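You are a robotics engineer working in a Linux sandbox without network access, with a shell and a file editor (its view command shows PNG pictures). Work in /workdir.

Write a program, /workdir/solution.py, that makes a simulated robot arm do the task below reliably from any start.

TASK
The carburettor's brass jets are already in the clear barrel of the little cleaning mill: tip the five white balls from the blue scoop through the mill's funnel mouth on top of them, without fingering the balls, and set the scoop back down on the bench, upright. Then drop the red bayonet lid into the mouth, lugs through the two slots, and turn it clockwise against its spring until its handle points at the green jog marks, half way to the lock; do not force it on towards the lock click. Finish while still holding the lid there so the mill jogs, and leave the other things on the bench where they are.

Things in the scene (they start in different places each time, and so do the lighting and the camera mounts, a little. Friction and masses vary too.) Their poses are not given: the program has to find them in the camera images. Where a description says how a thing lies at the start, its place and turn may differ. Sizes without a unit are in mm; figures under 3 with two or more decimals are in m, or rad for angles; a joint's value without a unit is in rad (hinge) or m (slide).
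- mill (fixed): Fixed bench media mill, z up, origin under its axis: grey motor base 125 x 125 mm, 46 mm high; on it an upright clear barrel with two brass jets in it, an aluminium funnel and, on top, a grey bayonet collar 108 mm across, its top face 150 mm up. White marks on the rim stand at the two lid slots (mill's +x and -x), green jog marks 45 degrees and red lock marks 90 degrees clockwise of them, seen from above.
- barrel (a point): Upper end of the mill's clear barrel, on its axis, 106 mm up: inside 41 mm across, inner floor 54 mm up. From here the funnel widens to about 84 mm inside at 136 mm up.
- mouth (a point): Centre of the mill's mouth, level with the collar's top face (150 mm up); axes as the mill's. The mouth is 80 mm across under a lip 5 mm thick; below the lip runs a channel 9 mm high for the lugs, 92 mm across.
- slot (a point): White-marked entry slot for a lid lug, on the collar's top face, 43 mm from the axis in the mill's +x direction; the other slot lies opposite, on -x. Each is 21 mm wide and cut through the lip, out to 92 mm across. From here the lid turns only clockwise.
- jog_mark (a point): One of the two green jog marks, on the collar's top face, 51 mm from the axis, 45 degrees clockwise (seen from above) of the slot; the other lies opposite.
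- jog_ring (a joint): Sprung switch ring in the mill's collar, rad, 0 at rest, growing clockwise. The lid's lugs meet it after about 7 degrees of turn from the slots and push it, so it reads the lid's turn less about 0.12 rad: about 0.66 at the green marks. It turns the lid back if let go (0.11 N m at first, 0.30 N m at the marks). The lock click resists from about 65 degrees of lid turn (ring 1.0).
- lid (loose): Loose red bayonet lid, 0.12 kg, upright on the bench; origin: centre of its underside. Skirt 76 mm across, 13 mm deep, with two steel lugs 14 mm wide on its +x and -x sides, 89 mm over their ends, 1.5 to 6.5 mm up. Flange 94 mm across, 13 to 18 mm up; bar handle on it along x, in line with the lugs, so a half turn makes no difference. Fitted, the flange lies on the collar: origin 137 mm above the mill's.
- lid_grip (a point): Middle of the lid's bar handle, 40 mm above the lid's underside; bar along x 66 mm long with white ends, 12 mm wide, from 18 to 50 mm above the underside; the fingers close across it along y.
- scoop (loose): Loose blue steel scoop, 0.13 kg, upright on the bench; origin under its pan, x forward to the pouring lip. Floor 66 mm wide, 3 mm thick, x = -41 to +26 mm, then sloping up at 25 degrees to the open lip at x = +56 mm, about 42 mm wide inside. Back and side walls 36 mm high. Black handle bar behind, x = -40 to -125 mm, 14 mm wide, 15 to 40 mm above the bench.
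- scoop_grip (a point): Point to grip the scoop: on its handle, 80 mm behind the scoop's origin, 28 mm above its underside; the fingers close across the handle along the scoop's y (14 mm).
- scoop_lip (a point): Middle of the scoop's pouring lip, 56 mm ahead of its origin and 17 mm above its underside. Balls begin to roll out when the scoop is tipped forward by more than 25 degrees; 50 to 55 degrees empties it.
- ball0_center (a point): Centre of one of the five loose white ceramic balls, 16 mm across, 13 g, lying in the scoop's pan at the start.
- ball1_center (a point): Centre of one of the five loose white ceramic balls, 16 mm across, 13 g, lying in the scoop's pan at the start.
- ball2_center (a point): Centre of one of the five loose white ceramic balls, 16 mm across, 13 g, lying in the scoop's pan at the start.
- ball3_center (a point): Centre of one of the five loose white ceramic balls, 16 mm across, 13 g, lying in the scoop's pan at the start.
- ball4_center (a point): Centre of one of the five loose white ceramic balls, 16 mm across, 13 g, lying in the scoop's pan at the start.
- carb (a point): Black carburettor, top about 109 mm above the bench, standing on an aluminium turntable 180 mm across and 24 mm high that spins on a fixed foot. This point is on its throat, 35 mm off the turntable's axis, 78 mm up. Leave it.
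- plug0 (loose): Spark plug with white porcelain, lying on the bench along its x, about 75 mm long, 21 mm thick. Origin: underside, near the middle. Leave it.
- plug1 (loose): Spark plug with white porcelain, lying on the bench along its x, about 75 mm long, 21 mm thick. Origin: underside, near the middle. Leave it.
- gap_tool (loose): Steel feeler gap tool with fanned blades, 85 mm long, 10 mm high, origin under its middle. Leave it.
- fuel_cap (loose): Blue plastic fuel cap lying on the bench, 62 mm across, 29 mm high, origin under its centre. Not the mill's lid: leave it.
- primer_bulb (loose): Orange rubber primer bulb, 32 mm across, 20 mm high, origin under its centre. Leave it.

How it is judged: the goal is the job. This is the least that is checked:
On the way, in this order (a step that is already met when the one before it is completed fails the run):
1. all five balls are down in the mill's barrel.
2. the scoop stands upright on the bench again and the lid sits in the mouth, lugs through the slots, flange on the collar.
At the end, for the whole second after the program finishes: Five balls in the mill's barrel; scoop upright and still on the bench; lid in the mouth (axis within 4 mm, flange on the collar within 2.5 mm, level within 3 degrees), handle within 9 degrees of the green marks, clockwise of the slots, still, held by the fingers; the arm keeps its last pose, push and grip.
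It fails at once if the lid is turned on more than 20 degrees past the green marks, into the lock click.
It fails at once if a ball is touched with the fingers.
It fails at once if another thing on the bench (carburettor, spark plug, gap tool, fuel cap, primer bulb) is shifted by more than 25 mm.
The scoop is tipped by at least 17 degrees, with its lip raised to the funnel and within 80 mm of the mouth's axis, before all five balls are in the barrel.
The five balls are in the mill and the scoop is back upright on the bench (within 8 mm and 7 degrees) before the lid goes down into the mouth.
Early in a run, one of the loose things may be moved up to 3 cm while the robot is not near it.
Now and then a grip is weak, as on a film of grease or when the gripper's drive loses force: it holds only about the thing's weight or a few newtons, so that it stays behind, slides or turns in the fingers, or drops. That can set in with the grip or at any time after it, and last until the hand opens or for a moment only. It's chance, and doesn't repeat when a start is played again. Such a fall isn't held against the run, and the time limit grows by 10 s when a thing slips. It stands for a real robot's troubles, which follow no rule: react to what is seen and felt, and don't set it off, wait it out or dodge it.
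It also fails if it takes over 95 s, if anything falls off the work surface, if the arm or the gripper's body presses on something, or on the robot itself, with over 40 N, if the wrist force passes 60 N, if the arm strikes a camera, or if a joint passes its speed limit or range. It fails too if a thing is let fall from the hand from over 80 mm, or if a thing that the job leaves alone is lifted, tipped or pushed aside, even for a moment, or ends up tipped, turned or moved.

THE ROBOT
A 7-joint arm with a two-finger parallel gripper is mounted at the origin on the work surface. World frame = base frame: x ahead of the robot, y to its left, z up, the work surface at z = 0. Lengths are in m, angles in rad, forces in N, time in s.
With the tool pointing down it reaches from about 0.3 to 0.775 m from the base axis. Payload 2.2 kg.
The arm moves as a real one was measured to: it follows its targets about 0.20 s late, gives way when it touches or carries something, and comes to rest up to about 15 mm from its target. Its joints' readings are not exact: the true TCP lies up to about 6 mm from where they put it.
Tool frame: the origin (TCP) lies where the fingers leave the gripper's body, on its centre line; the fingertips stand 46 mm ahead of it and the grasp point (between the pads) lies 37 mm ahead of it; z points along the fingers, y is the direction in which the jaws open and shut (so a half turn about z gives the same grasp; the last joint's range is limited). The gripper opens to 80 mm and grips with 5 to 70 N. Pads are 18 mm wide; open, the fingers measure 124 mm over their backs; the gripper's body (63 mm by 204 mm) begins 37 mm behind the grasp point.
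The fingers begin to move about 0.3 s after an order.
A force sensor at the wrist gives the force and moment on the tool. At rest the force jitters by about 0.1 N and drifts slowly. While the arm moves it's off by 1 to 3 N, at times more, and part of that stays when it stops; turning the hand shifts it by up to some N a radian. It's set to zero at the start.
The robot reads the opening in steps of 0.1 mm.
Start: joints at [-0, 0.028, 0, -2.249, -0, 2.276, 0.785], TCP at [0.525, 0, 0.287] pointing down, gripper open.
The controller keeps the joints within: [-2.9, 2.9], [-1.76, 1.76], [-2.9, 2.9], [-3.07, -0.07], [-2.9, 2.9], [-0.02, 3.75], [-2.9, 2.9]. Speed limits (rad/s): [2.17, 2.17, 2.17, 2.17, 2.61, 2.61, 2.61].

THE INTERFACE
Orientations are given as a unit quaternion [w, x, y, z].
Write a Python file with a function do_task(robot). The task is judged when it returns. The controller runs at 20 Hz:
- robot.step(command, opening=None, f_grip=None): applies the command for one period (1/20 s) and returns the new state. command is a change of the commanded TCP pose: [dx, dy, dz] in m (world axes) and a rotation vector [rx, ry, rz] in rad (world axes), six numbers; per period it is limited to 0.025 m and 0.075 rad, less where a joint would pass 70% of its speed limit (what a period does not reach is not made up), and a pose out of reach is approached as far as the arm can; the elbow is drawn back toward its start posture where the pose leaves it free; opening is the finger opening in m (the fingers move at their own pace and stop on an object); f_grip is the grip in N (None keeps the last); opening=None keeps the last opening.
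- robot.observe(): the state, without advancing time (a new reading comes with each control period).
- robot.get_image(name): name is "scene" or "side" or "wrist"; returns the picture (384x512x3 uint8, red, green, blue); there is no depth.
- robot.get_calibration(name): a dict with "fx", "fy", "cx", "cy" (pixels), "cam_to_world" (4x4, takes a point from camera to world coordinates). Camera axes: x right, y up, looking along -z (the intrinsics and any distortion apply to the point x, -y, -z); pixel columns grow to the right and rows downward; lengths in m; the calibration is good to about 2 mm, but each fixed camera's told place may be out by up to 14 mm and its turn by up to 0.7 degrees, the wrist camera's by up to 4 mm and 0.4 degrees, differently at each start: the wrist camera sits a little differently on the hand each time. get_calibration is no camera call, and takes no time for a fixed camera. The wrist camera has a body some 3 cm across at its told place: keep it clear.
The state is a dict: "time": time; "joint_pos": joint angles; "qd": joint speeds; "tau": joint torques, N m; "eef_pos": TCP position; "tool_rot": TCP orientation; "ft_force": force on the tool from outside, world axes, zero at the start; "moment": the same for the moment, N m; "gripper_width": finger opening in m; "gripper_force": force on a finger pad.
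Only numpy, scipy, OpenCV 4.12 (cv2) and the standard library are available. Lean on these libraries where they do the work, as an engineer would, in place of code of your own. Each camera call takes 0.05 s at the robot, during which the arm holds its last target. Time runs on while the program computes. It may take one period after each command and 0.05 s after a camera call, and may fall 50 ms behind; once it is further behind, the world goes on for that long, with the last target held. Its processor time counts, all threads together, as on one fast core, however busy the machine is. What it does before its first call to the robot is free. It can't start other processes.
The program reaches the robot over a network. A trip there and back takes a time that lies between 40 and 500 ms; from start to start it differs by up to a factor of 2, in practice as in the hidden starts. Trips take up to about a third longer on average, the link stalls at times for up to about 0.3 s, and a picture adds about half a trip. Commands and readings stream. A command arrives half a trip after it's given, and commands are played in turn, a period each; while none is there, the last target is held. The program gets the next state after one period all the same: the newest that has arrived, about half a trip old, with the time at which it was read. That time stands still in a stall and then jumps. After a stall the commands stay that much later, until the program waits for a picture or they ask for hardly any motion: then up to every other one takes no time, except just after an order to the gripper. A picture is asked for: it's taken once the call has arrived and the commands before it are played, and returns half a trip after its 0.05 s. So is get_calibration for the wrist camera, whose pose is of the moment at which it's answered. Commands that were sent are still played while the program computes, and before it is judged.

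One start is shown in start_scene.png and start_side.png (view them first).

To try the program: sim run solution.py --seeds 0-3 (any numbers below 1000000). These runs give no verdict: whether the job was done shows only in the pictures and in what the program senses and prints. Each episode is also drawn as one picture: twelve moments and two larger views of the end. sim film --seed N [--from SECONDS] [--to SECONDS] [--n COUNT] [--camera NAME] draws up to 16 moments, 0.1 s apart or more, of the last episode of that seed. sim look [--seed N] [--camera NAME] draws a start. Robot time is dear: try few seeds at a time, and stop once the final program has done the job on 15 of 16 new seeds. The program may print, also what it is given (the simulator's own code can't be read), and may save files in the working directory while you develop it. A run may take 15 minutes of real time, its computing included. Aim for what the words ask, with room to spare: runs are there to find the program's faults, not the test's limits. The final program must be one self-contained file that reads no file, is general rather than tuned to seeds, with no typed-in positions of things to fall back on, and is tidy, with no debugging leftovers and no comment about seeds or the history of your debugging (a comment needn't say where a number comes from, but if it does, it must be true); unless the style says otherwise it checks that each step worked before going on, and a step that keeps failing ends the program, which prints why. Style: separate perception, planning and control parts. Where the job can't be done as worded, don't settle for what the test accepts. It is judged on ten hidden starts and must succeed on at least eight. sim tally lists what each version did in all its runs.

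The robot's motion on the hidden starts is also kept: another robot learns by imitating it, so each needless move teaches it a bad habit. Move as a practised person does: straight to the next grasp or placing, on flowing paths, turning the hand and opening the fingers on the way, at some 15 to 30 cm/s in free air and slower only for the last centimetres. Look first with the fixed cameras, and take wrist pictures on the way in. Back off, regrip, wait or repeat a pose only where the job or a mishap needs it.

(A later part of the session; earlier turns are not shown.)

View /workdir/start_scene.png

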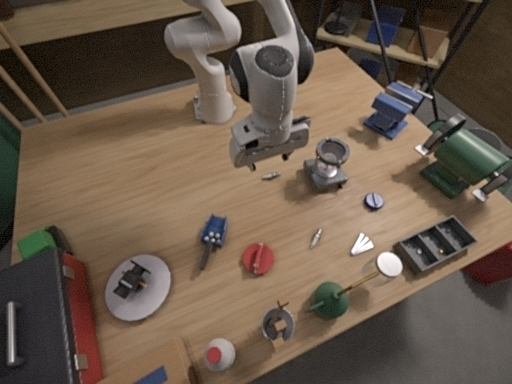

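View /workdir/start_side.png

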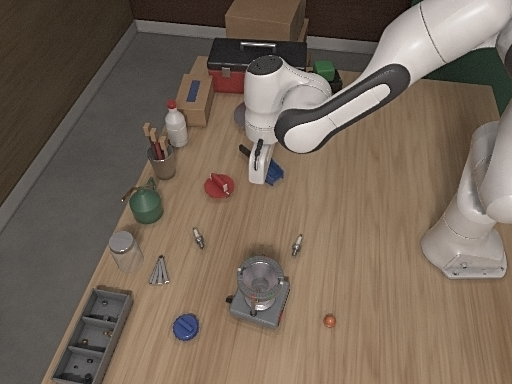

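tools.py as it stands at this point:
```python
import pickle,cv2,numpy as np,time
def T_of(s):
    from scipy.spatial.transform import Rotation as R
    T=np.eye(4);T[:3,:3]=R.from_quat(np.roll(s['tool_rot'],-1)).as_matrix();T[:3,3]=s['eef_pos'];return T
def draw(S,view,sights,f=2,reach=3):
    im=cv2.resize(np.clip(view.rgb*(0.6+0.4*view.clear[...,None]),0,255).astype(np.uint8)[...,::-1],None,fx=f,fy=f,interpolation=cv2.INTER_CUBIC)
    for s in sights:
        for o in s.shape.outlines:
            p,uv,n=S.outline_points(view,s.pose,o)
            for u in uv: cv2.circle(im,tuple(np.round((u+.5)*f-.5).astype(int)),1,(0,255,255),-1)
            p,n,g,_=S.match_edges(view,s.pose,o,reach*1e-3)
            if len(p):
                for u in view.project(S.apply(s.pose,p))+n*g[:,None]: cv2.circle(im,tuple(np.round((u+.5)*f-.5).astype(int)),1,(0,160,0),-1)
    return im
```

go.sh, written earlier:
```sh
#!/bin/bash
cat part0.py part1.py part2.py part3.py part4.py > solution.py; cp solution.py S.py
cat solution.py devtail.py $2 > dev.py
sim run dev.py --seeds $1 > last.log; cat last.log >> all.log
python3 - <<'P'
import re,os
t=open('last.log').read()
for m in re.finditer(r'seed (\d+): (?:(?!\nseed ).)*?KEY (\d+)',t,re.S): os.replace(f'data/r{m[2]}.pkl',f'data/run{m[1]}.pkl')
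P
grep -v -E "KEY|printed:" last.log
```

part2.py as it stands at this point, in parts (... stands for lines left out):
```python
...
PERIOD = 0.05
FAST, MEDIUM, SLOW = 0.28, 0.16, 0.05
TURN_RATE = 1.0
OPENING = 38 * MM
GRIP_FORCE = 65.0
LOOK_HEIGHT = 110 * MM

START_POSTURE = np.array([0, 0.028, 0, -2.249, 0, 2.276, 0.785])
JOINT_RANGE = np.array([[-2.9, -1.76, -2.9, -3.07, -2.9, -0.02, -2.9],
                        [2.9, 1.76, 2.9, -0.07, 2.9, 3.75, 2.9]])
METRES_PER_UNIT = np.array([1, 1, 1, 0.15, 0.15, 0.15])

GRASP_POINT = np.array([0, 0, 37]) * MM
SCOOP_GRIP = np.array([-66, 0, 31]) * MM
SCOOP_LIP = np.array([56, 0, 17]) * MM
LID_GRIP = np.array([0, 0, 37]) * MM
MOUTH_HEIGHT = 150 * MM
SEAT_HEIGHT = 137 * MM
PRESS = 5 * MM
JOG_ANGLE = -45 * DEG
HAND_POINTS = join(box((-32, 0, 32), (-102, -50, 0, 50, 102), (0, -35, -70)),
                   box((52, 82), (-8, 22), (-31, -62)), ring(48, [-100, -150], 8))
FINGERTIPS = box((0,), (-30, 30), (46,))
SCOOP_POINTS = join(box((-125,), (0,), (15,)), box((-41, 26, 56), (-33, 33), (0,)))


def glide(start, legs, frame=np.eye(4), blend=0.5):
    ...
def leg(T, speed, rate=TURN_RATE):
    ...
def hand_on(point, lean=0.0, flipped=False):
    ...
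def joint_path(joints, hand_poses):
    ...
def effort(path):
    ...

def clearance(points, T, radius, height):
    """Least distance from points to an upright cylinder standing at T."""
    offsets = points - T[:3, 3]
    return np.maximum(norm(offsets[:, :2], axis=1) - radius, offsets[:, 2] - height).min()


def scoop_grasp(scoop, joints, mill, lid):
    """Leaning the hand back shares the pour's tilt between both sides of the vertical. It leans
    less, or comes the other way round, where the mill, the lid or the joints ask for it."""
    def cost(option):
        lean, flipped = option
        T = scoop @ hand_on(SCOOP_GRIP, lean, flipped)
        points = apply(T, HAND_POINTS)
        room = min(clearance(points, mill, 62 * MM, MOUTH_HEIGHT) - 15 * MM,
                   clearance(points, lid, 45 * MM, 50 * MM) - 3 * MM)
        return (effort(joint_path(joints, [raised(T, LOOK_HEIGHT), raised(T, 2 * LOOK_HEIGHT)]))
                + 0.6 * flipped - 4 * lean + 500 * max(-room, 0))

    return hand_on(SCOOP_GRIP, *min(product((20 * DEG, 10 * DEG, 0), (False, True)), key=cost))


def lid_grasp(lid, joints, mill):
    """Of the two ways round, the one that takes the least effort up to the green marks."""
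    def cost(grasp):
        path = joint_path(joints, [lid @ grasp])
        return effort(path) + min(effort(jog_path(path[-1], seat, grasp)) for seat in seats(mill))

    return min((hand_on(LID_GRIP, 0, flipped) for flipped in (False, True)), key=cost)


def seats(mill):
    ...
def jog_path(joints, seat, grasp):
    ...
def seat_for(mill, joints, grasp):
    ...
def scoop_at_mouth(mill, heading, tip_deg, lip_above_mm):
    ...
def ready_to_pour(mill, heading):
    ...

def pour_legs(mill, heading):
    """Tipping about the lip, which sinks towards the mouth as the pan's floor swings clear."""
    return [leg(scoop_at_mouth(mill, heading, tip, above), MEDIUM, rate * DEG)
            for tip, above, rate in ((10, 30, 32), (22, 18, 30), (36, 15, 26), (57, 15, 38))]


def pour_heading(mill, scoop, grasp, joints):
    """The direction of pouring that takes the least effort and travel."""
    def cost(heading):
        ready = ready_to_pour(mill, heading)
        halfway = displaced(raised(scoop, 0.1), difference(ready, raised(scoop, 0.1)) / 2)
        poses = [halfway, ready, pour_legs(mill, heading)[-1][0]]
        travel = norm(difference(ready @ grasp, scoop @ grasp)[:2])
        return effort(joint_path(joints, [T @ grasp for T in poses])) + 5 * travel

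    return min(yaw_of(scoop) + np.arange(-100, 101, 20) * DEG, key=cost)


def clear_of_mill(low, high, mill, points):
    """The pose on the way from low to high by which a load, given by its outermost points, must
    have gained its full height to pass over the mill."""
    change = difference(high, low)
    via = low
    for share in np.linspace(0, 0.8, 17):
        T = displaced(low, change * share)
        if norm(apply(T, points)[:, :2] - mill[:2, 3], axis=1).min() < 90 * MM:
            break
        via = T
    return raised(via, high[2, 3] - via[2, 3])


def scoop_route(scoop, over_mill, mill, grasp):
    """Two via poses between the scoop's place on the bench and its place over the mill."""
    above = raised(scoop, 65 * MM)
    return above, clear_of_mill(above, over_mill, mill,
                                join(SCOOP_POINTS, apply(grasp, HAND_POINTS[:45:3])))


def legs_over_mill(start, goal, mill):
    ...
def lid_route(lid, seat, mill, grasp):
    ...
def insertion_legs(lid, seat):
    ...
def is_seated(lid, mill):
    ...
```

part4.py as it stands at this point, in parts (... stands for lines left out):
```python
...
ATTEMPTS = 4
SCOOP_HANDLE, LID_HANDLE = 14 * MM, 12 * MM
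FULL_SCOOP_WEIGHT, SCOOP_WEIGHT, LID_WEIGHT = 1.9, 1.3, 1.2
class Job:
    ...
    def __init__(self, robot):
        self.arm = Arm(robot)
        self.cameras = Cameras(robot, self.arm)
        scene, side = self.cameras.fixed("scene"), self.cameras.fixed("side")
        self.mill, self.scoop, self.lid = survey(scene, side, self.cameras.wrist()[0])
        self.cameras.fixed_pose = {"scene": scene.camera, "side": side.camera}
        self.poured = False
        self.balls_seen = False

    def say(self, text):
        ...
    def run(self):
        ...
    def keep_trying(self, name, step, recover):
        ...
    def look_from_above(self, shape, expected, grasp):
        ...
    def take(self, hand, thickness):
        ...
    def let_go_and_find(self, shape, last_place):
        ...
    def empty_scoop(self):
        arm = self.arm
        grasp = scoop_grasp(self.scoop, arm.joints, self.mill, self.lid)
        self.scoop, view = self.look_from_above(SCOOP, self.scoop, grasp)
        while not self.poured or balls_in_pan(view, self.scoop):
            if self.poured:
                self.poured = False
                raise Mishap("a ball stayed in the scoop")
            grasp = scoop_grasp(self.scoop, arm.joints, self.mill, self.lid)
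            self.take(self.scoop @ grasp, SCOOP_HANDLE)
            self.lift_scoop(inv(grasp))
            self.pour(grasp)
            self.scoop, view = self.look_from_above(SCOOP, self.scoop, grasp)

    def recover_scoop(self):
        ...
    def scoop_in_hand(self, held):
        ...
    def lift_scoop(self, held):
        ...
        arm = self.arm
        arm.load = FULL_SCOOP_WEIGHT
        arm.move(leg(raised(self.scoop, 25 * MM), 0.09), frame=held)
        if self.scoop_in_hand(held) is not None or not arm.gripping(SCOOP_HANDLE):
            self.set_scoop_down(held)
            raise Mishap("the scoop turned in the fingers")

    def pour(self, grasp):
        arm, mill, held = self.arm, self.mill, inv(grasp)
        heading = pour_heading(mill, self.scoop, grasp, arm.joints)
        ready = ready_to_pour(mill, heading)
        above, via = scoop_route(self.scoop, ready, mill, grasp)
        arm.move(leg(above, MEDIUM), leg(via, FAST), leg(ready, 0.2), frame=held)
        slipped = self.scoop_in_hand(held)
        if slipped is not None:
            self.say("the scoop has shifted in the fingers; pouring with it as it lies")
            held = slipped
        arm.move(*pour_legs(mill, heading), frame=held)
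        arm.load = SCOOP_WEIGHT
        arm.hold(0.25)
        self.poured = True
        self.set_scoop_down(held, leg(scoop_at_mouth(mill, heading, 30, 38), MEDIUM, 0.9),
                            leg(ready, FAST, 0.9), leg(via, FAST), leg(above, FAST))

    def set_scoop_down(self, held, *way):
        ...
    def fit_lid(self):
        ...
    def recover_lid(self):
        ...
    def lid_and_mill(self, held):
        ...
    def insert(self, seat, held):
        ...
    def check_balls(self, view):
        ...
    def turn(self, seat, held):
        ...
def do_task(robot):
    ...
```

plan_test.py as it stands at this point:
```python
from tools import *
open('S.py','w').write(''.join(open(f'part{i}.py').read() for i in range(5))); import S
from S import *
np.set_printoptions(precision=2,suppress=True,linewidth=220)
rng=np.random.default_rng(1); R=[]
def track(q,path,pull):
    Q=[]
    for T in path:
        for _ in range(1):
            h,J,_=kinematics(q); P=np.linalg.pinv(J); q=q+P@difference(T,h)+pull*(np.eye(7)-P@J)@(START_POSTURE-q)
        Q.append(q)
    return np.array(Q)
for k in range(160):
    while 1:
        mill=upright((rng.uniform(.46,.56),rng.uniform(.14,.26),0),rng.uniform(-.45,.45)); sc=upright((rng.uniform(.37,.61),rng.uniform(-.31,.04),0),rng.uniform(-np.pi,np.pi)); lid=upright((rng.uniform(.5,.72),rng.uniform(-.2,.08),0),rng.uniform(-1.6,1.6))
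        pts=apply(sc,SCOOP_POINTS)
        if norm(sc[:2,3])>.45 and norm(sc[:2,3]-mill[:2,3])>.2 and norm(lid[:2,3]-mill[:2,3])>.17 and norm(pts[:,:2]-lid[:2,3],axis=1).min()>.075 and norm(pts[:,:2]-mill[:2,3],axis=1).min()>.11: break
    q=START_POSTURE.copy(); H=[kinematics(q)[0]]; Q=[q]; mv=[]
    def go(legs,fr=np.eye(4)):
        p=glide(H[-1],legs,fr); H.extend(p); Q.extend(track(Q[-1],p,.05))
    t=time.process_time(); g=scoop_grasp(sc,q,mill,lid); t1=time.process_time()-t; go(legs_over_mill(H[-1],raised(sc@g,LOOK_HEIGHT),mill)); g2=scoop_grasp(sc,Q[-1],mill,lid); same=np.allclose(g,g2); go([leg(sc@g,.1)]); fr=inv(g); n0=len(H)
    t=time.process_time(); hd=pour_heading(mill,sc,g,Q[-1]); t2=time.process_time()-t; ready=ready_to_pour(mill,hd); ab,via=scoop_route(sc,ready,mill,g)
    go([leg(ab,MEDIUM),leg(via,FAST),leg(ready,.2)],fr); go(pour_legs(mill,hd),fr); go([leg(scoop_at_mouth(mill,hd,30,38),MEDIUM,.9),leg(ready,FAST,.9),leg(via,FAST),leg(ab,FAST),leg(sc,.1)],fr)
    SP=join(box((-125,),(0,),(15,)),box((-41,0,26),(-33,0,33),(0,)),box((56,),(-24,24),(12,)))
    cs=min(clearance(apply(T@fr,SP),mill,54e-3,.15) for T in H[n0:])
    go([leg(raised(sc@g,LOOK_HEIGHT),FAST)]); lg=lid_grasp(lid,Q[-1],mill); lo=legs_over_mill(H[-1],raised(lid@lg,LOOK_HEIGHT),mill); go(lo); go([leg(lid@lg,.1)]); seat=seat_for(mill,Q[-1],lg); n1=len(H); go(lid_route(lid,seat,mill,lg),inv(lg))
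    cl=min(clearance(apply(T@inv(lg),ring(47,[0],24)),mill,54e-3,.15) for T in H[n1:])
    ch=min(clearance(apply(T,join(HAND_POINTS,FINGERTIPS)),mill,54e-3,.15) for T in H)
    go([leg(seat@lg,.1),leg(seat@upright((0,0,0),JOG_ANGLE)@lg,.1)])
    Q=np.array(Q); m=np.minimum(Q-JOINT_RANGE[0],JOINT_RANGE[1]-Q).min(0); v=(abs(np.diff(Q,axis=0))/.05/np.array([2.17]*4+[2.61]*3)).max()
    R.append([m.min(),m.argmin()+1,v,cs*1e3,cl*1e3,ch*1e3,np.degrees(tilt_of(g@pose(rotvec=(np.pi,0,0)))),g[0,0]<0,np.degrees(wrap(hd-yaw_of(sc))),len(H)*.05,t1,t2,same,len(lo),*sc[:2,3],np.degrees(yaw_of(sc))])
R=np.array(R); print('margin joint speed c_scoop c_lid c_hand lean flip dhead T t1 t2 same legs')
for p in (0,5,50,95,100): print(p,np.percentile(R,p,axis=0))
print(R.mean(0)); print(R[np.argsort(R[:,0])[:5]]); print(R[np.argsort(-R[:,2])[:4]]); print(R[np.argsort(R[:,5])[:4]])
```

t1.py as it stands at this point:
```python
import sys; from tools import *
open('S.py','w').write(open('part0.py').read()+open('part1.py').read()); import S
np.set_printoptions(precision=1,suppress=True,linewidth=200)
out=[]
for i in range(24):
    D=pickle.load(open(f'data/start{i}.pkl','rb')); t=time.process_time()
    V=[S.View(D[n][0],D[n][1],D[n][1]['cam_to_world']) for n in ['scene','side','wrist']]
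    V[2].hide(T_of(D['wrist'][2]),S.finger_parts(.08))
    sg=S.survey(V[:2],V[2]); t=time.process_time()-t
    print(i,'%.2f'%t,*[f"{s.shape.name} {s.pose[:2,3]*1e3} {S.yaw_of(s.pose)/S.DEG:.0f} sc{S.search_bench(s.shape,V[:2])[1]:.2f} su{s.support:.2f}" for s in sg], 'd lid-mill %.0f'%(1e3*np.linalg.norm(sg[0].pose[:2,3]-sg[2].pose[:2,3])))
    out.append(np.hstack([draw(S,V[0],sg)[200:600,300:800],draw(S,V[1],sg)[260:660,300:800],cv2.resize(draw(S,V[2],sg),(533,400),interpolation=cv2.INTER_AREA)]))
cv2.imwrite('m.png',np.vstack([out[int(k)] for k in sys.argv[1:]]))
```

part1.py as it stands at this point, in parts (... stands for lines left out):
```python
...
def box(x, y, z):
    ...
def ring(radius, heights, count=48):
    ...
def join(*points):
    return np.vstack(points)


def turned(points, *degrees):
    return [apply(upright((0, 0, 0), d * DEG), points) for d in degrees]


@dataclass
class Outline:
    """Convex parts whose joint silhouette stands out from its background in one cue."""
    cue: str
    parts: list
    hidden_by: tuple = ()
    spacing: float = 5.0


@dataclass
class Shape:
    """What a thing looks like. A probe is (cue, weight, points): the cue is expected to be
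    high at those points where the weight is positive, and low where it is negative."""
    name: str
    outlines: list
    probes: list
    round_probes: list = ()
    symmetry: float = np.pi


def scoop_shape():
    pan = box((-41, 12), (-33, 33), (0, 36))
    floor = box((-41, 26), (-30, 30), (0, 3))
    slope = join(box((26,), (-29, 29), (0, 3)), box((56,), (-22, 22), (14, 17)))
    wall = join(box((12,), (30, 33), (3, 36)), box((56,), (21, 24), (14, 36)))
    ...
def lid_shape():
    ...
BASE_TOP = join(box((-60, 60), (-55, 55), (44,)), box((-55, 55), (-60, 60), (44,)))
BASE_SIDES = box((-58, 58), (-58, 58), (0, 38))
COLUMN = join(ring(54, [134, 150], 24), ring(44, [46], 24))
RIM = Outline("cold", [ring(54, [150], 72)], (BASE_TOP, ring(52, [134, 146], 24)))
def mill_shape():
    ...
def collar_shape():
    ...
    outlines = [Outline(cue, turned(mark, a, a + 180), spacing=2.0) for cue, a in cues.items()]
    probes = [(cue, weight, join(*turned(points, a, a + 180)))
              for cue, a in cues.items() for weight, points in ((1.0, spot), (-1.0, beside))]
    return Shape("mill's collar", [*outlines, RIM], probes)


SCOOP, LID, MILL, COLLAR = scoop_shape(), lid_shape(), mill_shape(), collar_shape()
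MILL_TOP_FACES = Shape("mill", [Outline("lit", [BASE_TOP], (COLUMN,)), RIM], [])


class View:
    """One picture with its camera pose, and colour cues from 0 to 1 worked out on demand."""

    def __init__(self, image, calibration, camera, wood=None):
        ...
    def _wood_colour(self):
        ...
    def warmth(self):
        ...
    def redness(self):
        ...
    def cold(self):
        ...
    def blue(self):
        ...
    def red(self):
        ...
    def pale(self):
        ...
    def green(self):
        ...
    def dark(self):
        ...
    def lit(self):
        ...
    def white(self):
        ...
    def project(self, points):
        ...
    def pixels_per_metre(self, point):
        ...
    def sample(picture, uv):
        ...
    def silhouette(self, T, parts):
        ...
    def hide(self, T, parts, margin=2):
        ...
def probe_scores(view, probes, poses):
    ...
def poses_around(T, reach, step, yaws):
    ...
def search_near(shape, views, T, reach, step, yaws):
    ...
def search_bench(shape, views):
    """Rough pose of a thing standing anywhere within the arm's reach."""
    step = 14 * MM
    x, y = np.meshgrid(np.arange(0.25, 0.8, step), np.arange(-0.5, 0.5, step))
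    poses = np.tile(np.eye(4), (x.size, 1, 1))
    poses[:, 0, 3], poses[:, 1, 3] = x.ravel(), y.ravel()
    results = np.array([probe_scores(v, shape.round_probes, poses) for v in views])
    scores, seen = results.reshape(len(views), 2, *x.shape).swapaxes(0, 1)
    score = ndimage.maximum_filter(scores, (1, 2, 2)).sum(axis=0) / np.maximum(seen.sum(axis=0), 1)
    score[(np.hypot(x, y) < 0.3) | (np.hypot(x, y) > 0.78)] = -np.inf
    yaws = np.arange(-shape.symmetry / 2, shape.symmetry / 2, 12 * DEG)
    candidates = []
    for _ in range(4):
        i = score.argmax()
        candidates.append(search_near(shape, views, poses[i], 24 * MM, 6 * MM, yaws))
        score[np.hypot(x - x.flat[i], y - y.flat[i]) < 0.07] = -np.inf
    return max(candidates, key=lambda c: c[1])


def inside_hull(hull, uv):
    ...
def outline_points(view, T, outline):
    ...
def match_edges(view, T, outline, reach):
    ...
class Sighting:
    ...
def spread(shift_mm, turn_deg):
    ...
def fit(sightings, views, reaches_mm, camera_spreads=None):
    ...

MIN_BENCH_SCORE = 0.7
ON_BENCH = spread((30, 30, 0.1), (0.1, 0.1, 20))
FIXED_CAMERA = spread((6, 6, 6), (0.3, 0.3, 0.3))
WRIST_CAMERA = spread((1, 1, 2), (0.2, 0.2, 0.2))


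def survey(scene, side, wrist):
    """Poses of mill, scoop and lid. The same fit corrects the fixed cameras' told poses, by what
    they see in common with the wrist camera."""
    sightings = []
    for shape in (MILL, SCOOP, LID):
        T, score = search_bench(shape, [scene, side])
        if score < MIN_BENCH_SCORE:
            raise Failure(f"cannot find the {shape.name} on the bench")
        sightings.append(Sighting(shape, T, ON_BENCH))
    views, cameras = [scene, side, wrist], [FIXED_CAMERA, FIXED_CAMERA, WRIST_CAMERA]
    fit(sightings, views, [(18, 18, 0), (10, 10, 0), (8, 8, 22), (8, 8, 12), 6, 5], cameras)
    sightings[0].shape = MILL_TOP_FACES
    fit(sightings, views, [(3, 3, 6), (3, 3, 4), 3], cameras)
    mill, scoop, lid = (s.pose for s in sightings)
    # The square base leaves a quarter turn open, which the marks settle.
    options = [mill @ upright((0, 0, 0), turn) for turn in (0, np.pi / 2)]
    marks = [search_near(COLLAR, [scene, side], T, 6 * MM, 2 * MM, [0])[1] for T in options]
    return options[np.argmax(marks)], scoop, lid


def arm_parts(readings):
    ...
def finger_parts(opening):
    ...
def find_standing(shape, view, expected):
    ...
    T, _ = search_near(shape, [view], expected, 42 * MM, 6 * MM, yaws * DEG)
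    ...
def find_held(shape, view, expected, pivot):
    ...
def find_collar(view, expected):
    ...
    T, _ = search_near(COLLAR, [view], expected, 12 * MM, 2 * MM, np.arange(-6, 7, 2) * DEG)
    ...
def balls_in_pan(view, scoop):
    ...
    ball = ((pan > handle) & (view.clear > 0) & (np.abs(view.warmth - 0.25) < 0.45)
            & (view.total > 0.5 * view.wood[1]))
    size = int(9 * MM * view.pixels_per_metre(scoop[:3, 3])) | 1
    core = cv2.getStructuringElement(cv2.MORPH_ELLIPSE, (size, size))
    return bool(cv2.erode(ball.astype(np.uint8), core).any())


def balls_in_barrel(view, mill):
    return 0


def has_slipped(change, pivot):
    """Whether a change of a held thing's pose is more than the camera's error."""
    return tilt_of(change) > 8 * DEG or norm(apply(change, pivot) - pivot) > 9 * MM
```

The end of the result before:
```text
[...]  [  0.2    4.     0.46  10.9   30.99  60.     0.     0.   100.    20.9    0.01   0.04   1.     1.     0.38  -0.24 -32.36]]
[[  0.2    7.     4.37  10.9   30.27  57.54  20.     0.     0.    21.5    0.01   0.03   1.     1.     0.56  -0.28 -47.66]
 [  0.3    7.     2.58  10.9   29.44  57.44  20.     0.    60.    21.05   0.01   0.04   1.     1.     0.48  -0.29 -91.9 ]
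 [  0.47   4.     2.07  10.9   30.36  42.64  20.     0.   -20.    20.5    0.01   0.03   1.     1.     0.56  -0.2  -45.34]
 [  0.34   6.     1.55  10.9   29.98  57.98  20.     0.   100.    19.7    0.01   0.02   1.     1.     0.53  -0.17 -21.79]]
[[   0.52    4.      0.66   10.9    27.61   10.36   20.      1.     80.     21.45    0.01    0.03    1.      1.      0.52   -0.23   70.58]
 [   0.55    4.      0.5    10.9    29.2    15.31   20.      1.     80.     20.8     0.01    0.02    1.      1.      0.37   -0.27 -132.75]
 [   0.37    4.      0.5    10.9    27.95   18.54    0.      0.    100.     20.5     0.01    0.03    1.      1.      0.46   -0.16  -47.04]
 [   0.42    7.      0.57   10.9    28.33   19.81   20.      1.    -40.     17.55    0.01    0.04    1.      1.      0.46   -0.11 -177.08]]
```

```bash
cd /workdir; python3 - <<'E'
s=open('part2.py').read()
a=s.index("def scoop_grasp"); b=s.index("def lid_grasp")
s=s[:a]+'''def scoop_grasp(scoop, joints, mill, lid, flipped):
    """Cost, grasp and the joints at it. Leaning the hand back shares the pour's tilt between both
    sides of the vertical; it leans less where the mill, the lid or the joints ask for it."""
    options = []
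    for lean in (20 * DEG, 10 * DEG, 0):
        grasp = hand_on(SCOOP_GRIP, lean, flipped)
        points = apply(scoop @ grasp, HAND_POINTS)
        room = min(clearance(points, mill, 62 * MM, MOUTH_HEIGHT) - 15 * MM,
                   clearance(points, lid, 45 * MM, 50 * MM) - 3 * MM)
        path = joint_path(joints, [raised(scoop @ grasp, h) for h in (LOOK_HEIGHT, 0)])
        options.append((effort(path) - 4 * lean + 500 * max(-room, 0), grasp, path[-1]))
    return min(options, key=lambda option: option[0])


def plan_pour(scoop, joints, mill, lid):
    """Which way round to take the scoop, and in which direction to pour, for the least effort and
    travel. The way round that has the camera looking into the pan is preferred."""
    options = []
    for flipped in (False, True):
        cost, grasp, start = scoop_grasp(scoop, joints, mill, lid, flipped)
        for heading in yaw_of(scoop) + np.arange(-100, 101, 25) * DEG:
            ready = ready_to_pour(mill, heading)
            change = difference(ready, scoop)
            poses = [displaced(scoop, change * (0.33, 0.33, 0.7, 0, 0, 0.33)),
                     displaced(scoop, change * (0.67, 0.67, 1.0, 0, 0, 0.67)),
                     ready, pour_legs(mill, heading)[-1][0]]
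            travel = norm(difference(ready @ grasp, scoop @ grasp)[:2])
            pouring = effort(joint_path(start, [T @ grasp for T in poses]))
            options.append((cost + 0.8 * flipped + pouring + 5 * travel, flipped, heading))
    return min(options)[1:]


'''+s[b:]
a=s.index("def pour_heading"); b=s.index("def clear_of_mill")
s=s[:a]+s[b:]
s=s.replace('''JOINT_RANGE = np''','''# The sixth joint stops short of its limit, as the wrist is singular when it is straight.
JOINT_RANGE = np''').replace("2.9, 3.75, 2.9]","2.9, 3.3, 2.9]")
open('part2.py','w').write(s)
s=open('part4.py').read()
s=s.replace('''        grasp = scoop_grasp(self.scoop, arm.joints, self.mill, self.lid)
        self.scoop, view''','''        flipped, heading = plan_pour(self.scoop, arm.joints, self.mill, self.lid)
        grasp = scoop_grasp(self.scoop, arm.joints, self.mill, self.lid, flipped)[1]
        self.scoop, view''').replace("            grasp = scoop_grasp(self.scoop, arm.joints, self.mill, self.lid)\n","            grasp = scoop_grasp(self.scoop, arm.joints, self.mill, self.lid, flipped)[1]\n")
s=s.replace("self.pour(grasp)","self.pour(grasp, heading)").replace("def pour(self, grasp)","def pour(self, grasp, heading)").replace("        heading = pour_heading(mill, self.scoop, grasp, arm.joints)\n","")
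open('part4.py','w').write(s)
s=open('plan_test.py').read()
s=s.replace("g=scoop_grasp(sc,q,mill,lid)","fl,hd=plan_pour(sc,q,mill,lid); g=scoop_grasp(sc,q,mill,lid,fl)[1]").replace("g2=scoop_grasp(sc,Q[-1],mill,lid)","g2=scoop_grasp(sc,Q[-1],mill,lid,fl)[1]").replace("hd=pour_heading(mill,sc,g,Q[-1]); ","").replace("JOINT_RANGE[1]-Q","JOINT_RANGE[1]+[0,0,0,0,0,.45,0]-Q")
open('plan_test.py','w').write(s)
E
OMP_NUM_THREADS=1 python3 plan_test.py
```

```text
margin joint speed c_scoop c_lid c_hand lean flip dhead T t1 t2 same legs
0 [   0.16    2.      0.36   10.9    27.23   12.7     0.      0.    -75.     17.7     0.04    0.      1.      1.      0.37   -0.31 -179.86]
5 [   0.32    4.      0.39   10.9    28.16   24.93    0.      0.    -51.25   18.4     0.04    0.      1.      1.      0.38   -0.3  -174.13]
50 [  0.5    4.     0.56  10.9   30.12  56.69  20.     1.    50.    20.18   0.07   0.     1.     1.     0.49  -0.22 -19.41]
95 [  0.7    7.     0.72  10.9   31.53  59.82  20.     1.   100.    21.6    0.1    0.     1.     1.     0.59  -0.03 159.24]
100 [  0.82   7.     1.07  10.9   31.92  60.    20.     1.   100.    22.45   0.11   0.     1.     1.     0.61   0.03 177.2 ]
[  0.5    5.17   0.57  10.9   30.09  51.09  13.75   0.53  34.53  20.07   0.07   0.     1.     1.     0.49  -0.2  -14.59]
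[[  0.16   7.     0.73  10.9   28.85  12.7   20.     0.    50.    20.65   0.08   0.     1.     1.     0.52  -0.23  70.58]
 [  0.16   7.     0.67  10.9   29.09  28.04  20.     0.    25.    20.75   0.07   0.     1.     1.     0.57  -0.28  83.4 ]
 [  0.2    4.     0.46  10.9   30.99  60.     0.     0.   100.    20.9    0.05   0.     1.     1.     0.38  -0.24 -32.36]
 [  0.25   4.     0.44  10.9   30.48  56.15   0.     0.    25.    20.75   0.05   0.     1.     1.     0.38  -0.26 -73.26]
 [  0.3    4.     0.43  10.9   31.41  57.     0.     0.    25.    21.5    0.07   0.     1.     1.     0.4   -0.23 -62.84]]
[[ 0.49  4.    1.07 10.9  29.73 21.82 20.    0.   50.   18.4   0.09  0.    1.    1.    0.49 -0.11 38.28]
 [ 0.45  4.    0.94 10.9  30.68 56.83 20.    0.   50.   19.1   0.07  0.    1.    1.    0.44 -0.15 45.88]
 [ 0.59  4.    0.92 10.9  30.63 59.92 20.    0.   50.   18.4   0.05  0.    1.    1.    0.51 -0.13 46.61]
 [ 0.43  4.    0.86 10.9  29.89 45.15 20.    0.   75.   20.05  0.05  0.    1.    1.    0.45 -0.2  27.61]]
[[   0.16    7.      0.73   10.9    28.85   12.7    20.      0.     50.     20.65    0.08    0.      1.      1.      0.52   -0.23   70.58]
 [   0.56    4.      0.48   10.9    29.2    15.31   20.      1.     75.     20.8     0.1     0.      1.      1.      0.37   -0.27 -132.75]
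 [   0.37    4.      0.5    10.9    27.95   18.54    0.      0.    100.     20.5     0.09    0.      1.      1.      0.46   -0.16  -47.04]
 [   0.6     7.      0.68   10.9    28.33   19.81   20.      1.    -25.     17.7     0.04    0.      1.      1.      0.46   -0.11 -177.08]]
```

```bash
cd /workdir; cat > t12.py <<'E'
from tools import *; import S; from S import *
np.set_printoptions(precision=0,suppress=True,linewidth=200)
TT=Shape('tt',[],[("cold",1.0,ring(78,[24],20)),("cold",-1.0,ring(108,[12],20)),("dark",0.5,ring(15,[70],6))],[("cold",1.0,ring(72,[24],16)),("cold",-1.0,ring(115,[12],16))],12*DEG)
ims=[]
for i in range(24):
    D=pickle.load(open(f'data/start{i}.pkl','rb')); q=D['wrist'][2]['joint_pos']
    V=[View(D[n][0],D[n][1],D[n][1]['cam_to_world']) for n in ['scene','side','wrist']]
    H=kinematics(q)[0]; V[2].camera=H@inv(T_of(D['wrist'][2]))@V[2].camera; V[2].hide(H,finger_parts(.08)); [v.hide(np.eye(4),arm_parts(q),3) for v in V[:2]]
    m,sc,l=survey(*V); T,s=search_bench(TT,V[:2]); fl,hd=plan_pour(sc,q,m,l); g=scoop_grasp(sc,q,m,l,fl)[1]
    print(i,T[:2,3]*1e3,round(s,2),'origin d',round(1e3*norm(sc[:2,3]-T[:2,3])),'clear',round(1e3*clearance(apply(sc@g,HAND_POINTS),T,.065,.112)),'lid',round(1e3*clearance(apply(l@hand_on(LID_GRIP),HAND_POINTS),T,.065,.112)),[round(search_bench(x,V[:2])[1],2) for x in (MILL,SCOOP,LID)])
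    if i in (1,12,7,18):
        X,Y=np.meshgrid(np.arange(.25,1,.0015),np.arange(-.6,.6,.0015),indexing='ij'); im=V[0].sample(V[0].rgb,V[0].project(np.dstack([X,Y,0*X+.02]))).astype(np.uint8)[...,::-1].copy()
        for P in (apply(sc@g,HAND_POINTS),apply(l@hand_on(LID_GRIP),HAND_POINTS),apply(T,ring(65,[0]))):
            for p in P: cv2.circle(im,(int((p[1]+.6)/.0015),int((p[0]-.25)/.0015)),2,(0,255,255),-1)
        ims.append(im)
cv2.imwrite('m.png',np.vstack([np.hstack(ims[:2]),np.hstack(ims[2:])]))
E
sed -i 's/np.arange(0.25, 0.8, step), np.arange(-0.5, 0.5, step)/np.arange(0.25, 0.8, step), np.arange(-0.56, 0.56, step)/; s/np.hypot(x, y) > 0.78/np.hypot(x, y) > 0.85/' part1.py S.py; python3 t12.py
```

View /workdir/m.png

```text
0 [ 620. -364.] 1.31 origin d 199 clear 43 lid 189 [np.float64(1.46), np.float64(1.75), np.float64(1.13)]
1 [ 634. -400.] 1.43 origin d 220 clear 57 lid 224 [np.float64(1.47), np.float64(1.59), np.float64(1.19)]
2 [ 642. -434.] 1.43 origin d 278 clear 196 lid 239 [np.float64(1.41), np.float64(2.09), np.float64(1.13)]
3 [ 610. -440.] 1.45 origin d 256 clear 180 lid 272 [np.float64(1.4), np.float64(1.7), np.float64(1.14)]
4 [ 676. -460.] 1.44 origin d 333 clear 102 lid 296 [np.float64(1.37), np.float64(1.48), np.float64(1.09)]
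5 [ 672. -348.] 1.4 origin d 356 clear 131 lid 133 [np.float64(1.39), np.float64(1.92), np.float64(1.15)]
6 [ 664. -434.] 1.38 origin d 352 clear 142 lid 297 [np.float64(1.39), np.float64(1.76), np.float64(1.1)]
7 [ 658. -372.] 1.4 origin d 276 clear 40 lid 262 [np.float64(1.37), np.float64(1.62), np.float64(1.12)]
8 [ 616. -386.] 1.39 origin d 255 clear 163 lid 275 [np.float64(1.39), np.float64(1.43), np.float64(1.13)]
9 [ 650. -378.] 1.25 origin d 247 clear 139 lid 192 [np.float64(1.53), np.float64(1.49), np.float64(1.16)]
10 [ 622. -442.] 1.39 origin d 333 clear 191 lid 148 [np.float64(1.36), np.float64(1.41), np.float64(1.2)]
11 [ 628. -426.] 1.41 origin d 295 clear 67 lid 144 [np.float64(1.36), np.float64(1.66), np.float64(1.13)]
12 [ 632. -378.] 1.37 origin d 283 clear 64 lid 135 [np.float64(1.45), np.float64(1.88), np.float64(1.14)]
13 [ 664. -386.] 1.45 origin d 239 clear 65 lid 295 [np.float64(1.42), np.float64(1.7), np.float64(1.09)]
14 [ 630. -386.] 1.34 origin d 232 clear 9 lid 260 [np.float64(1.4), np.float64(1.41), np.float64(1.16)]
15 [ 630. -372.] 1.38 origin d 417 clear 177 lid 30 [np.float64(1.48), np.float64(1.71), np.float64(1.1)]
16 [ 614. -380.] 1.42 origin d 347 clear 255 lid 152 [np.float64(1.44), np.float64(1.89), np.float64(1.16)]
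17 [ 598. -418.] 1.45 origin d 259 clear 132 lid 149 [np.float64(1.34), np.float64(1.76), np.float64(1.08)]
18 [ 608. -386.] 1.27 origin d 280 clear 69 lid 226 [np.float64(1.43), np.float64(1.5), np.float64(1.2)]
19 [ 670. -420.] 1.48 origin d 480 clear 240 lid 139 [np.float64(1.5), np.float64(1.89), np.float64(1.17)]
20 [ 644. -378.] 1.32 origin d 188 clear 108 lid 202 [np.float64(1.41), np.float64(1.94), np.float64(1.1)]
21 [ 628. -374.] 1.43 origin d 262 clear 159 lid 131 [np.float64(1.4), np.float64(1.86), np.float64(1.2)]
22 [ 652. -360.] 1.3 origin d 300 clear 111 lid 201 [np.float64(1.27), np.float64(1.71), np.float64(1.19)]
23 [ 614. -424.] 1.46 origin d 304 clear 154 lid 274 [np.float64(1.41), np.float64(1.7), np.float64(1.14)]
```

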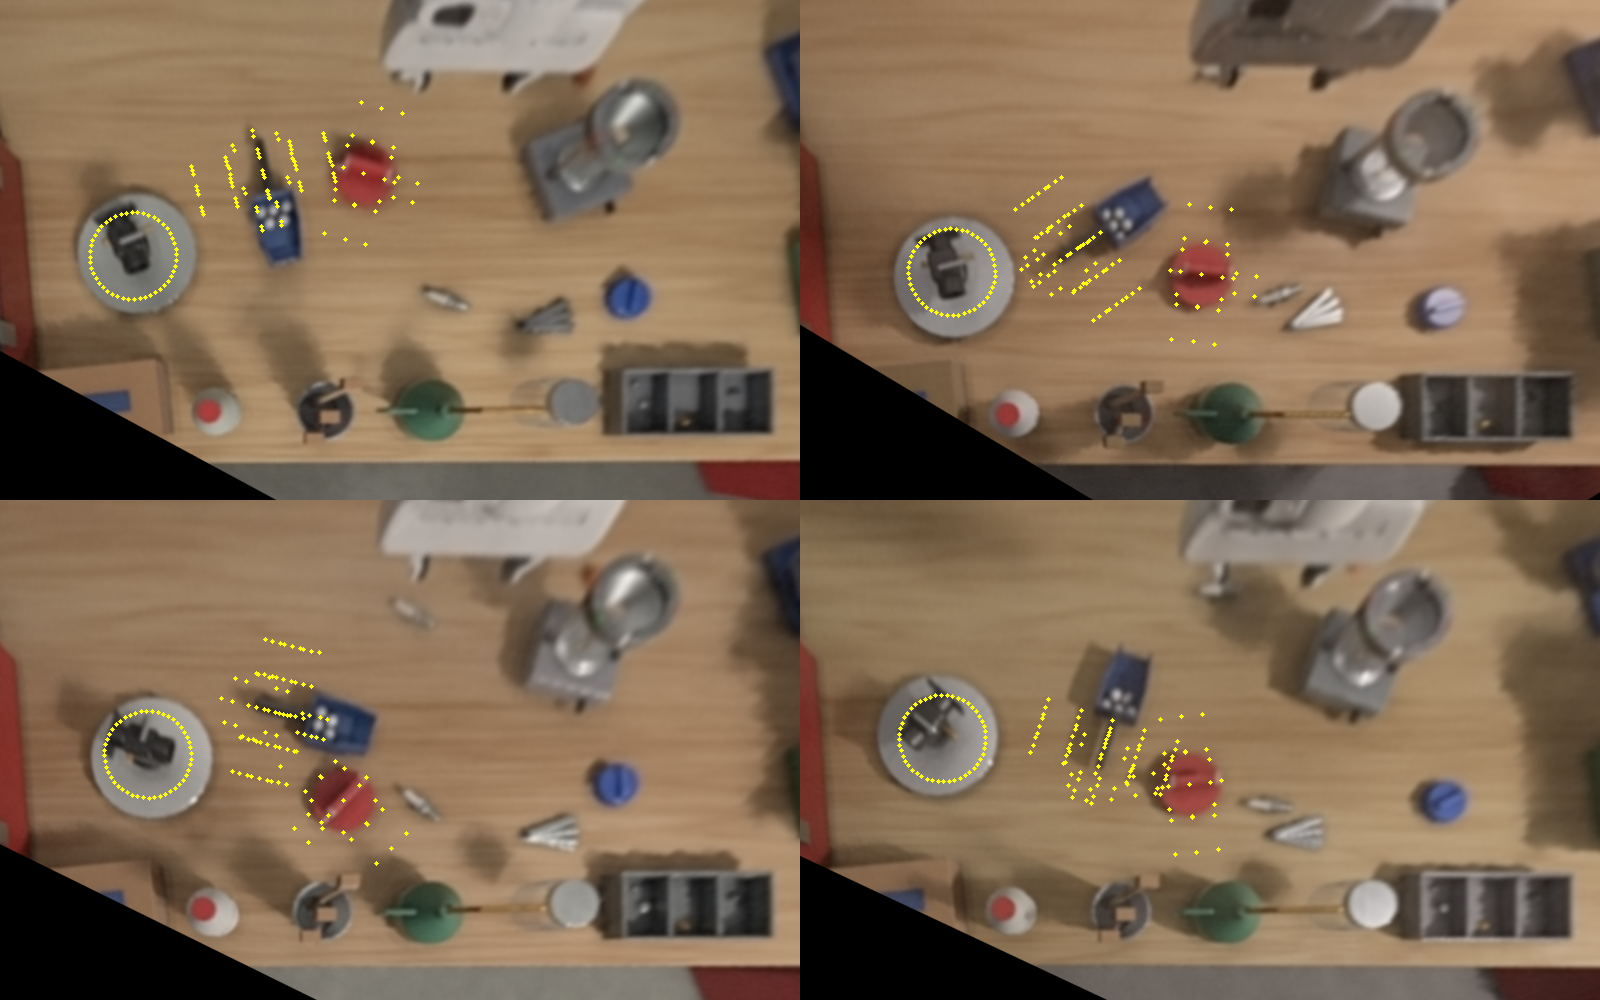

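```bash
cd /workdir; python3 - <<'E'
import re
s=open('part1.py').read()
s=s.replace('''MILL_TOP_FACES =''','''TURNTABLE = Shape(
    "carburettor's turntable", [],
    [("cold", 1.0, ring(78, [24], 20)), ("cold", -1.0, ring(108, [12], 20)),
     ("dark", 0.5, ring(15, [70], 6))],
    [("cold", 1.0, ring(72, [24], 16)), ("cold", -1.0, ring(115, [12], 16))], 12 * DEG)
MILL_TOP_FACES =''')
s=s.replace('''def survey(scene, side, wrist):
    """Poses of mill, scoop and lid. The same''','''@dataclass
class Bench:
    """Where the things were last seen."""
    mill: np.ndarray
    scoop: np.ndarray
    lid: np.ndarray
    turntable: np.ndarray


def survey(scene, side, wrist):
    """Finds the things on the bench. The same''')
s=s.replace('''The same fit corrects the fixed cameras' told poses, by what
    they see''','''The same fit corrects the fixed cameras' told poses, by
    what they see''')
s=s.replace("    return options[np.argmax(marks)], scoop, lid","    return Bench(options[np.argmax(marks)], scoop, lid, search_bench(TURNTABLE, [scene, side])[0])")
s=s.replace('''def balls_in_barrel(view, mill):
    return 0
''','''def balls_in_barrel(view, mill):
    """How many balls show at the bottom of the barrel; one may hide another."""
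    centre = apply(mill, 66 * MM * UP)
    zoom = 2 / (MM * view.pixels_per_metre(centre))
    side = round(120 / zoom)
    patch = cv2.getRectSubPix(view.total / 3, (side, side), tuple(view.project(centre)))
    patch = cv2.resize(patch, (120, 120), interpolation=cv2.INTER_CUBIC)
    patch = cv2.createCLAHE(3.0, (2, 2)).apply(np.clip(patch, 0, 255).astype(np.uint8))
    circles = cv2.HoughCircles(cv2.medianBlur(patch, 3), cv2.HOUGH_GRADIENT, 1.5, minDist=17,
                               param1=P1, param2=P2, minRadius=15, maxRadius=18)
    if circles is None:
        return 0
    global DBG; DBG=(patch,circles)
    return min(5, int(np.sum(norm(circles[0, :, :2] - 60, axis=1) < 34)))
P1,P2=50,14
''')
open('part1.py','w').write(s)
s=open('part2.py').read()
s=s.replace("def scoop_grasp(scoop, joints, mill, lid, flipped):","def scoop_grasp(bench, joints, flipped):").replace("it leans less where the mill, the lid or the joints ask for it.","it leans less where things nearby or the joints ask for it.")
s=s.replace('''        points = apply(scoop @ grasp, HAND_POINTS)
        room = min(clearance(points, mill, 62 * MM, MOUTH_HEIGHT) - 15 * MM,
                   clearance(points, lid, 45 * MM, 50 * MM) - 3 * MM)
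        path = joint_path(joints, [raised(scoop @ grasp, h) for h in (LOOK_HEIGHT, 0)])''','''        hand = bench.scoop @ grasp
        points = apply(hand, HAND_POINTS)
        room = min(clearance(points, bench.mill, 62 * MM, MOUTH_HEIGHT) - 15 * MM,
                   clearance(points, bench.turntable, *CARBURETTOR) - 20 * MM,
                   clearance(points, bench.lid, 45 * MM, 50 * MM) - 3 * MM)
        path = joint_path(joints, [raised(hand, LOOK_HEIGHT), hand])''')
s=s.replace("def plan_pour(scoop, joints, mill, lid):","def plan_pour(bench, joints):").replace('''    options = []
    for flipped in (False, True):
        cost, grasp, start = scoop_grasp(scoop, joints, mill, lid, flipped)''','''    scoop, mill, options = bench.scoop, bench.mill, []
    for flipped in (False, True):
        cost, grasp, start = scoop_grasp(bench, joints, flipped)''')
s=s.replace('''def scoop_route(scoop, over_mill, mill, grasp):''','''def scoop_route(bench, over_mill, grasp):''').replace('''    above = raised(scoop, 65 * MM)
    return above, clear_of_mill(above, over_mill, mill,''','''    swing = apply(bench.scoop, ring(130, [0], 24))
    crowded = clearance(swing, bench.turntable, *CARBURETTOR) < 20 * MM
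    above = raised(bench.scoop, CARBURETTOR[1] + 10 * MM if crowded else 65 * MM)
    return above, clear_of_mill(above, over_mill, bench.mill,''')
s=s.replace("JOG_ANGLE = ","CARBURETTOR = 65 * MM, 112 * MM\nJOG_ANGLE = ")
open('part2.py','w').write(s)
s=open('part4.py').read()
s=s.replace("self.mill, self.scoop, self.lid = survey","self.bench = survey")
s=s.replace("plan_pour(self.scoop, arm.joints, self.mill, self.lid)","plan_pour(self.bench, arm.joints)").replace("scoop_grasp(self.scoop, arm.joints, self.mill, self.lid, flipped)","scoop_grasp(self.bench, arm.joints, flipped)").replace("scoop_route(self.scoop, ready, mill, grasp)","scoop_route(self.bench, ready, grasp)")
s=re.sub(r'self\.(mill|scoop|lid)\b',r'self.bench.\1',s)
open('part4.py','w').write(s)
E
./go.sh 6-9,11-14 | grep -v drawn
```

```text
seed 6: ran (30.11 s, 0.42 s of it while the program computed)
  peaks (forces smoothed over 0.04 s; joint_speed as a share of its limit): {'wrist_N': 8.67, 'joint_speed': 0.69}
           # 5.3 close_on [ 0.5  0.8 -0.   4.4 -6.2 -8.9]
           # held scoop [ 3.9 -1.7  5.   0.1  3.2  1.1] [(0.71, 121)]
           # held scoop [ 3.8 -1.3  4.1 -0.2  1.9  0.6] [(0.7, 105)]
     16.4 s: the scoop is empty and back on the bench
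           # 20.7 close_on [-0.1 -0.1  1.7  2.2  0.2 -3.9]
           # held lid [-4.  -1.6 -0.6 -0.1 -2.4  0.1] [(0.86, 127)]
           # collar [ 1.2 -4.   3.7  0.   0.  -0. ] 0.81 191
     23.6 s: 5 balls can be seen in the barrel
           # at rim [ 1.3 -0.7 13.2 -0.1 -0.1  0.1] push [2.8 0.9 4.9]
           # held lid [ 0.9  0.  -0.4 -0.2  2.1  0.6] [(0.8, 117)]
           # collar [-0.4 -0.2 -0.2 -0.  -0.1  0. ] 0.85 119
           # 28.2 turn (array([  0.3,   0.6,  -0. ,  -0.3,  -0.3, -43.3]), array([-2.6, -3.8,  7.4]))
     28.2 s: the lid is held at the green marks
seed 7: ran (28.43 s, 0.42 s of it while the program computed)
  peaks (forces smoothed over 0.04 s; joint_speed as a share of its limit): {'wrist_N': 7.37, 'joint_speed': 0.57}
           # 4.9 close_on [-0.5 -0.5  0.4 -7.5  0.3 18.3]
           # held scoop [ 4.8 -1.7 -3.7 -0.1 -1.9 -0.4] [(0.7, 40)]
           # held scoop [ 4.5 -1.3 -3.6 -0.1 -1.6 -0. ] [(0.74, 42)]
     16.2 s: the scoop is empty and back on the bench
           # 19.7 close_on [0.2 0.2 0.6 4.4 2.6 1.4]
           # held lid [-3.2 -1.  -0.3  0.2 -0.2  0.4] [(0.81, 127)]
           # collar [-0.7  0.9  1.9 -0.1 -0.1  3. ] 0.73 174
     22.6 s: 5 balls can be seen in the barrel
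           # at rim [ 1.  -0.2 13.  -0.1 -0.1 -0.1] push [1.8 0.6 6.4]
           # held lid [ 0.3  0.  -0.4  0.1 -0.1  0.5] [(0.82, 128)]
           # collar [ 1.  -0.4 -0.4  0.  -0.1  0. ] 0.73 115
           # 26.7 turn (array([  1.3,  -1.3,  -0.6,  -0.5,  -1.3, -43.3]), array([ 0.9, -1.1,  2.5]))
     26.7 s: the lid is held at the green marks
seed 8: ran (30.12 s, 0.47 s of it while the program computed)
  peaks (forces smoothed over 0.04 s; joint_speed as a share of its limit): {'wrist_N': 8.15, 'joint_speed': 0.41}
           # 4.5 close_on [ 0.3 -0.1 -0.2  1.9  0.6 -1. ]
           # held scoop [-4.4 -2.3 -0.7  0.3  1.3  0.7] [(0.56, 74), (0.0, 0)]
           # held scoop [-4.  -2.   0.4  0.3  2.   0.7] [(0.56, 75), (0.11, 14)]
     16.7 s: the scoop is empty and back on the bench
           # 21.0 close_on [-0.2 -0.   1.6 -9.8 -1.   3.4]
           # held lid [-1.4  1.1 -1.1 -0.  -1.3  0.1] [(0.9, 135)]
           # collar [-0.7  2.5  1.7 -0.  -0.1  0.2] 0.86 203
     23.9 s: 4 balls can be seen in the barrel
           # at rim [ 0.5  0.4 13.4  0.  -0.   0.1] push [0.3 0.4 0.6]
           # held lid [ 0.2  0.4 -0.1 -0.2  0.6  0. ] [(0.84, 126)]
           # collar [ 0.5  1.1 -0.1  0.  -0.1 -0. ] 0.75 109
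           # 28.4 turn (array([  1.1,   0.6,  -0.9,  -0.8,  -1. , -43.4]), array([-5. ,  1. ,  6.7]))
     28.4 s: the lid is held at the green marks
seed 9: ran (34.9 s, 0.42 s of it while the program computed)
  peaks (forces smoothed over 0.04 s; joint_speed as a share of its limit): {'wrist_N': 9.3, 'joint_speed': 0.4}
           # 5.0 close_on [ 0.3  0.  -0.3  2.6 -1.  -1.3]
           # held scoop [-1.6 -1.7  5.4  0.3  0.6  1. ] [(0.73, 100)]
           # held scoop [-1.6 -1.7  5.5  0.3  0.8  1. ] [(0.71, 98)]
     17.3 s: the scoop is empty and back on the bench
           # 21.3 close_on [-0.4  0.1  1.2 -3.1  0.6  1.4]
     22.0 s: fitting the lid: it slipped out of the fingers
           # 26.2 close_on [-0.3 -0.6  1.1 -0.3  0.5 -0. ]
           # held lid [-2.2 -1.8  0.2 -0.2 -1.2  0.2] [(0.84, 126)]
           # collar [ 0.1  3.   2.2 -0.1 -0.  -0. ] 0.79 181
     28.9 s: 5 balls can be seen in the barrel
           # at rim [ 1.2  1.3 12.9  0.  -0.1 -0. ] push [0.4 0.4 0.7]
           # held lid [ 0.2 -0.1 -0.6  0.1  1.8  0.7] [(0.62, 92)]
           # collar [-1.1 -0.1 -0.4 -0.1 -0.1 -0.3] 0.68 94
           # 33.2 turn (array([ -0.5,  -0.3,  -0.7,  -1.1,  -0.7, -43.4]), array([-5.4, -2.6,  6.7]))
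     33.2 s: the lid is held at the green marks
seed 11: ran (30.67 s, 0.36 s of it while the program computed)
  peaks (forces smoothed over 0.04 s; joint_speed as a share of its limit): {'wrist_N': 10.52, 'joint_speed': 0.57}
           # 5.1 close_on [ 0.9 -1.   0.5  0.9 -1.1 -3.4]
           # held scoop [-0.   1.6 -2.1 -0.3 -1.7 -0.2] [(0.69, 42)]
           # held scoop [-4.3  1.   5.7  0.1  2.2 -0.4] [(0.52, 33), (0.16, 14)]
     17.5 s: the scoop is empty and back on the bench
           # 21.2 close_on [ 0.5  0.7  0.3 -3.6  1.7  1.1]
           # held lid [-6.2 -1.2  1.3 -0.2 -1.7 -0. ] [(0.9, 131)]
           # collar [ 4.7  7.2  0.1  0.   0.  -0.1] 0.84 196
     24.6 s: 5 balls can be seen in the barrel
           # at rim [-0.3  0.6 13.1  0.1  0.1 -0. ] push [0.4 0.4 0.5]
           # held lid [-0.1 -0.1  0.2  0.1 -0.6  0.7] [(0.85, 124)]
           # collar [-0.4 -1.8 -0.5  0.1 -0.2  0.1] 0.78 124
           # 28.8 turn (array([ -0.1,  -3.2,  -0.6,   0.7,  -1.3, -43.6]), array([1.5, 0.4, 5. ]))
     28.8 s: the lid is held at the green marks
seed 12: ran (28.56 s, 0.35 s of it while the program computed)
  peaks (forces smoothed over 0.04 s; joint_speed as a share of its limit): {'wrist_N': 10.41, 'joint_speed': 0.6}
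           # 5.2 close_on [-0.   0.2 -0.1  5.  -2.8 -5. ]
           # held scoop [-0.3 -0.1  2.7  0.   1.8  0.2] [(0.58, 85), (0.38, 54)]
           # held scoop [-0.3 -0.1  3.1  0.   2.1  0.2] [(0.69, 102)]
     16.0 s: the scoop is empty and back on the bench
           # 19.8 close_on [-0.  -0.7  0.9 -7.5  1.9  3.9]
           # held lid [-1.1  0.1 -0.7 -0.2  1.1 -0.3] [(0.74, 114)]
           # collar [-4.2  2.   3.1  0.   0.  -0.2] 0.82 146
     22.5 s: 5 balls can be seen in the barrel
           # at rim [-0.5 -0.3 13.1  0.   0.1 -0.1] push [0.9 0.3 4.4]
           # held lid [-0.6 -0.2  0.9  0.1 -0.7  0.3] [(0.87, 135)]
           # collar [ 0.4  1.1 -0.2  0.1  0.1  0.1] 0.71 139
           # 26.8 turn (array([  2.2,  -0.9,  -0.5,  -0. ,  -1.1, -43.3]), array([-3.1, -3.1,  8.8]))
     26.8 s: the lid is held at the green marks
seed 13: ran (36.96 s, 0.72 s of it while the program computed)
  peaks (forces smoothed over 0.04 s; joint_speed as a share of its limit): {'wrist_N': 4.01, 'joint_speed': 0.69}
           # 5.6 close_on [  0.6   2.2   1.5   6.3  -4.9 -16.3]
           # held scoop [ 3.7 -1.7  3.2 -0.2  1.7  1.3] [(0.64, 96)]
           # held scoop [ 3.8 -1.6  3.4 -0.3  1.9  1.2] [(0.71, 106)]
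     17.7 s: the scoop is empty and back on the bench
           # 22.8 close_on [  0.9  -0.4   0.6 -11.8  -3.2   0.2]
           # held lid [-0.2  2.1  0.1  0.2  2.1 -0. ] [(0.84, 130)]
           # collar [-2.6  7.4  3.7  0.  -0.  -0.6] 0.71 136
     25.7 s: 5 balls can be seen in the barrel
           # at rim [-0.5 -0.1 13.4  0.  -0.1  0. ] push [0.1 0.5 0.5]
           # held lid [-0.8 -0.8  1.7  0.1  3.2  2.4] [(0.76, 121)]
           # collar [ 1.1 -0.  -0.7  0.2 -0.1 -0.1] 0.71 110
     31.6 s: the grip on the lid gave way; gripping again
           # 33.0 close_on [ 0.3 -0.1 -0.  -3.4 -6.3 -0.8]
           # held lid [-0.1  0.   3.1 -0.1  1.5  0.3] [(0.81, 128)]
           # collar [ 1.1 -0.1 -0.5  0.2 -0.1 -0.2] 0.7 122
           # 35.1 turn (array([  2.1,  -2.1,  -4.3,   0.5,  -1.3, -44.1]), array([ 5.2, -2.1,  0.8]))
     35.1 s: the lid is held at the green marks
seed 14: ran (30.62 s, 0.39 s of it while the program computed)
  peaks (forces smoothed over 0.04 s; joint_speed as a share of its limit): {'wrist_N': 6.51, 'joint_speed': 0.52}
           # 5.2 close_on [-0.1 -0.3  0.4  0.1 -0.  -0.7]
           # held scoop [ 3.2 -1.2  3.1  0.   0.2  0.8] [(0.75, 115)]
           # held scoop [ 3.3 -1.2  3.1  0.1  0.3  0.7] [(0.84, 128)]
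     16.3 s: the scoop is empty and back on the bench
           # 21.4 close_on [-0.5  0.6  1.2  9.9  3.6 -2.5]
           # held lid [ 0.1  1.3 -0.1 -0.1  1.1 -0. ] [(0.82, 125)]
           # collar [ 1.4  5.2  2.3 -0.1  0.  -0.6] 0.85 188
     24.2 s: 4 balls can be seen in the barrel
           # at rim [-1.1 -0.8 11.9 -0.3 -0.1  0. ] push [0.5 0.5 0.3]
           # held lid [-0.6 -0.1  0.2  0.2  0.2  0.7] [(0.8, 123)]
           # collar [ 0.2 -0.8 -0.7  0.1  0.1  0.1] 0.86 128
           # 28.5 turn (array([  1. ,  -1.3,  -0.6,  -0.6,  -0.9, -43.5]), array([-0.1, -0.1,  3.8]))
     28.5 s: the lid is held at the green marks
8 run
```

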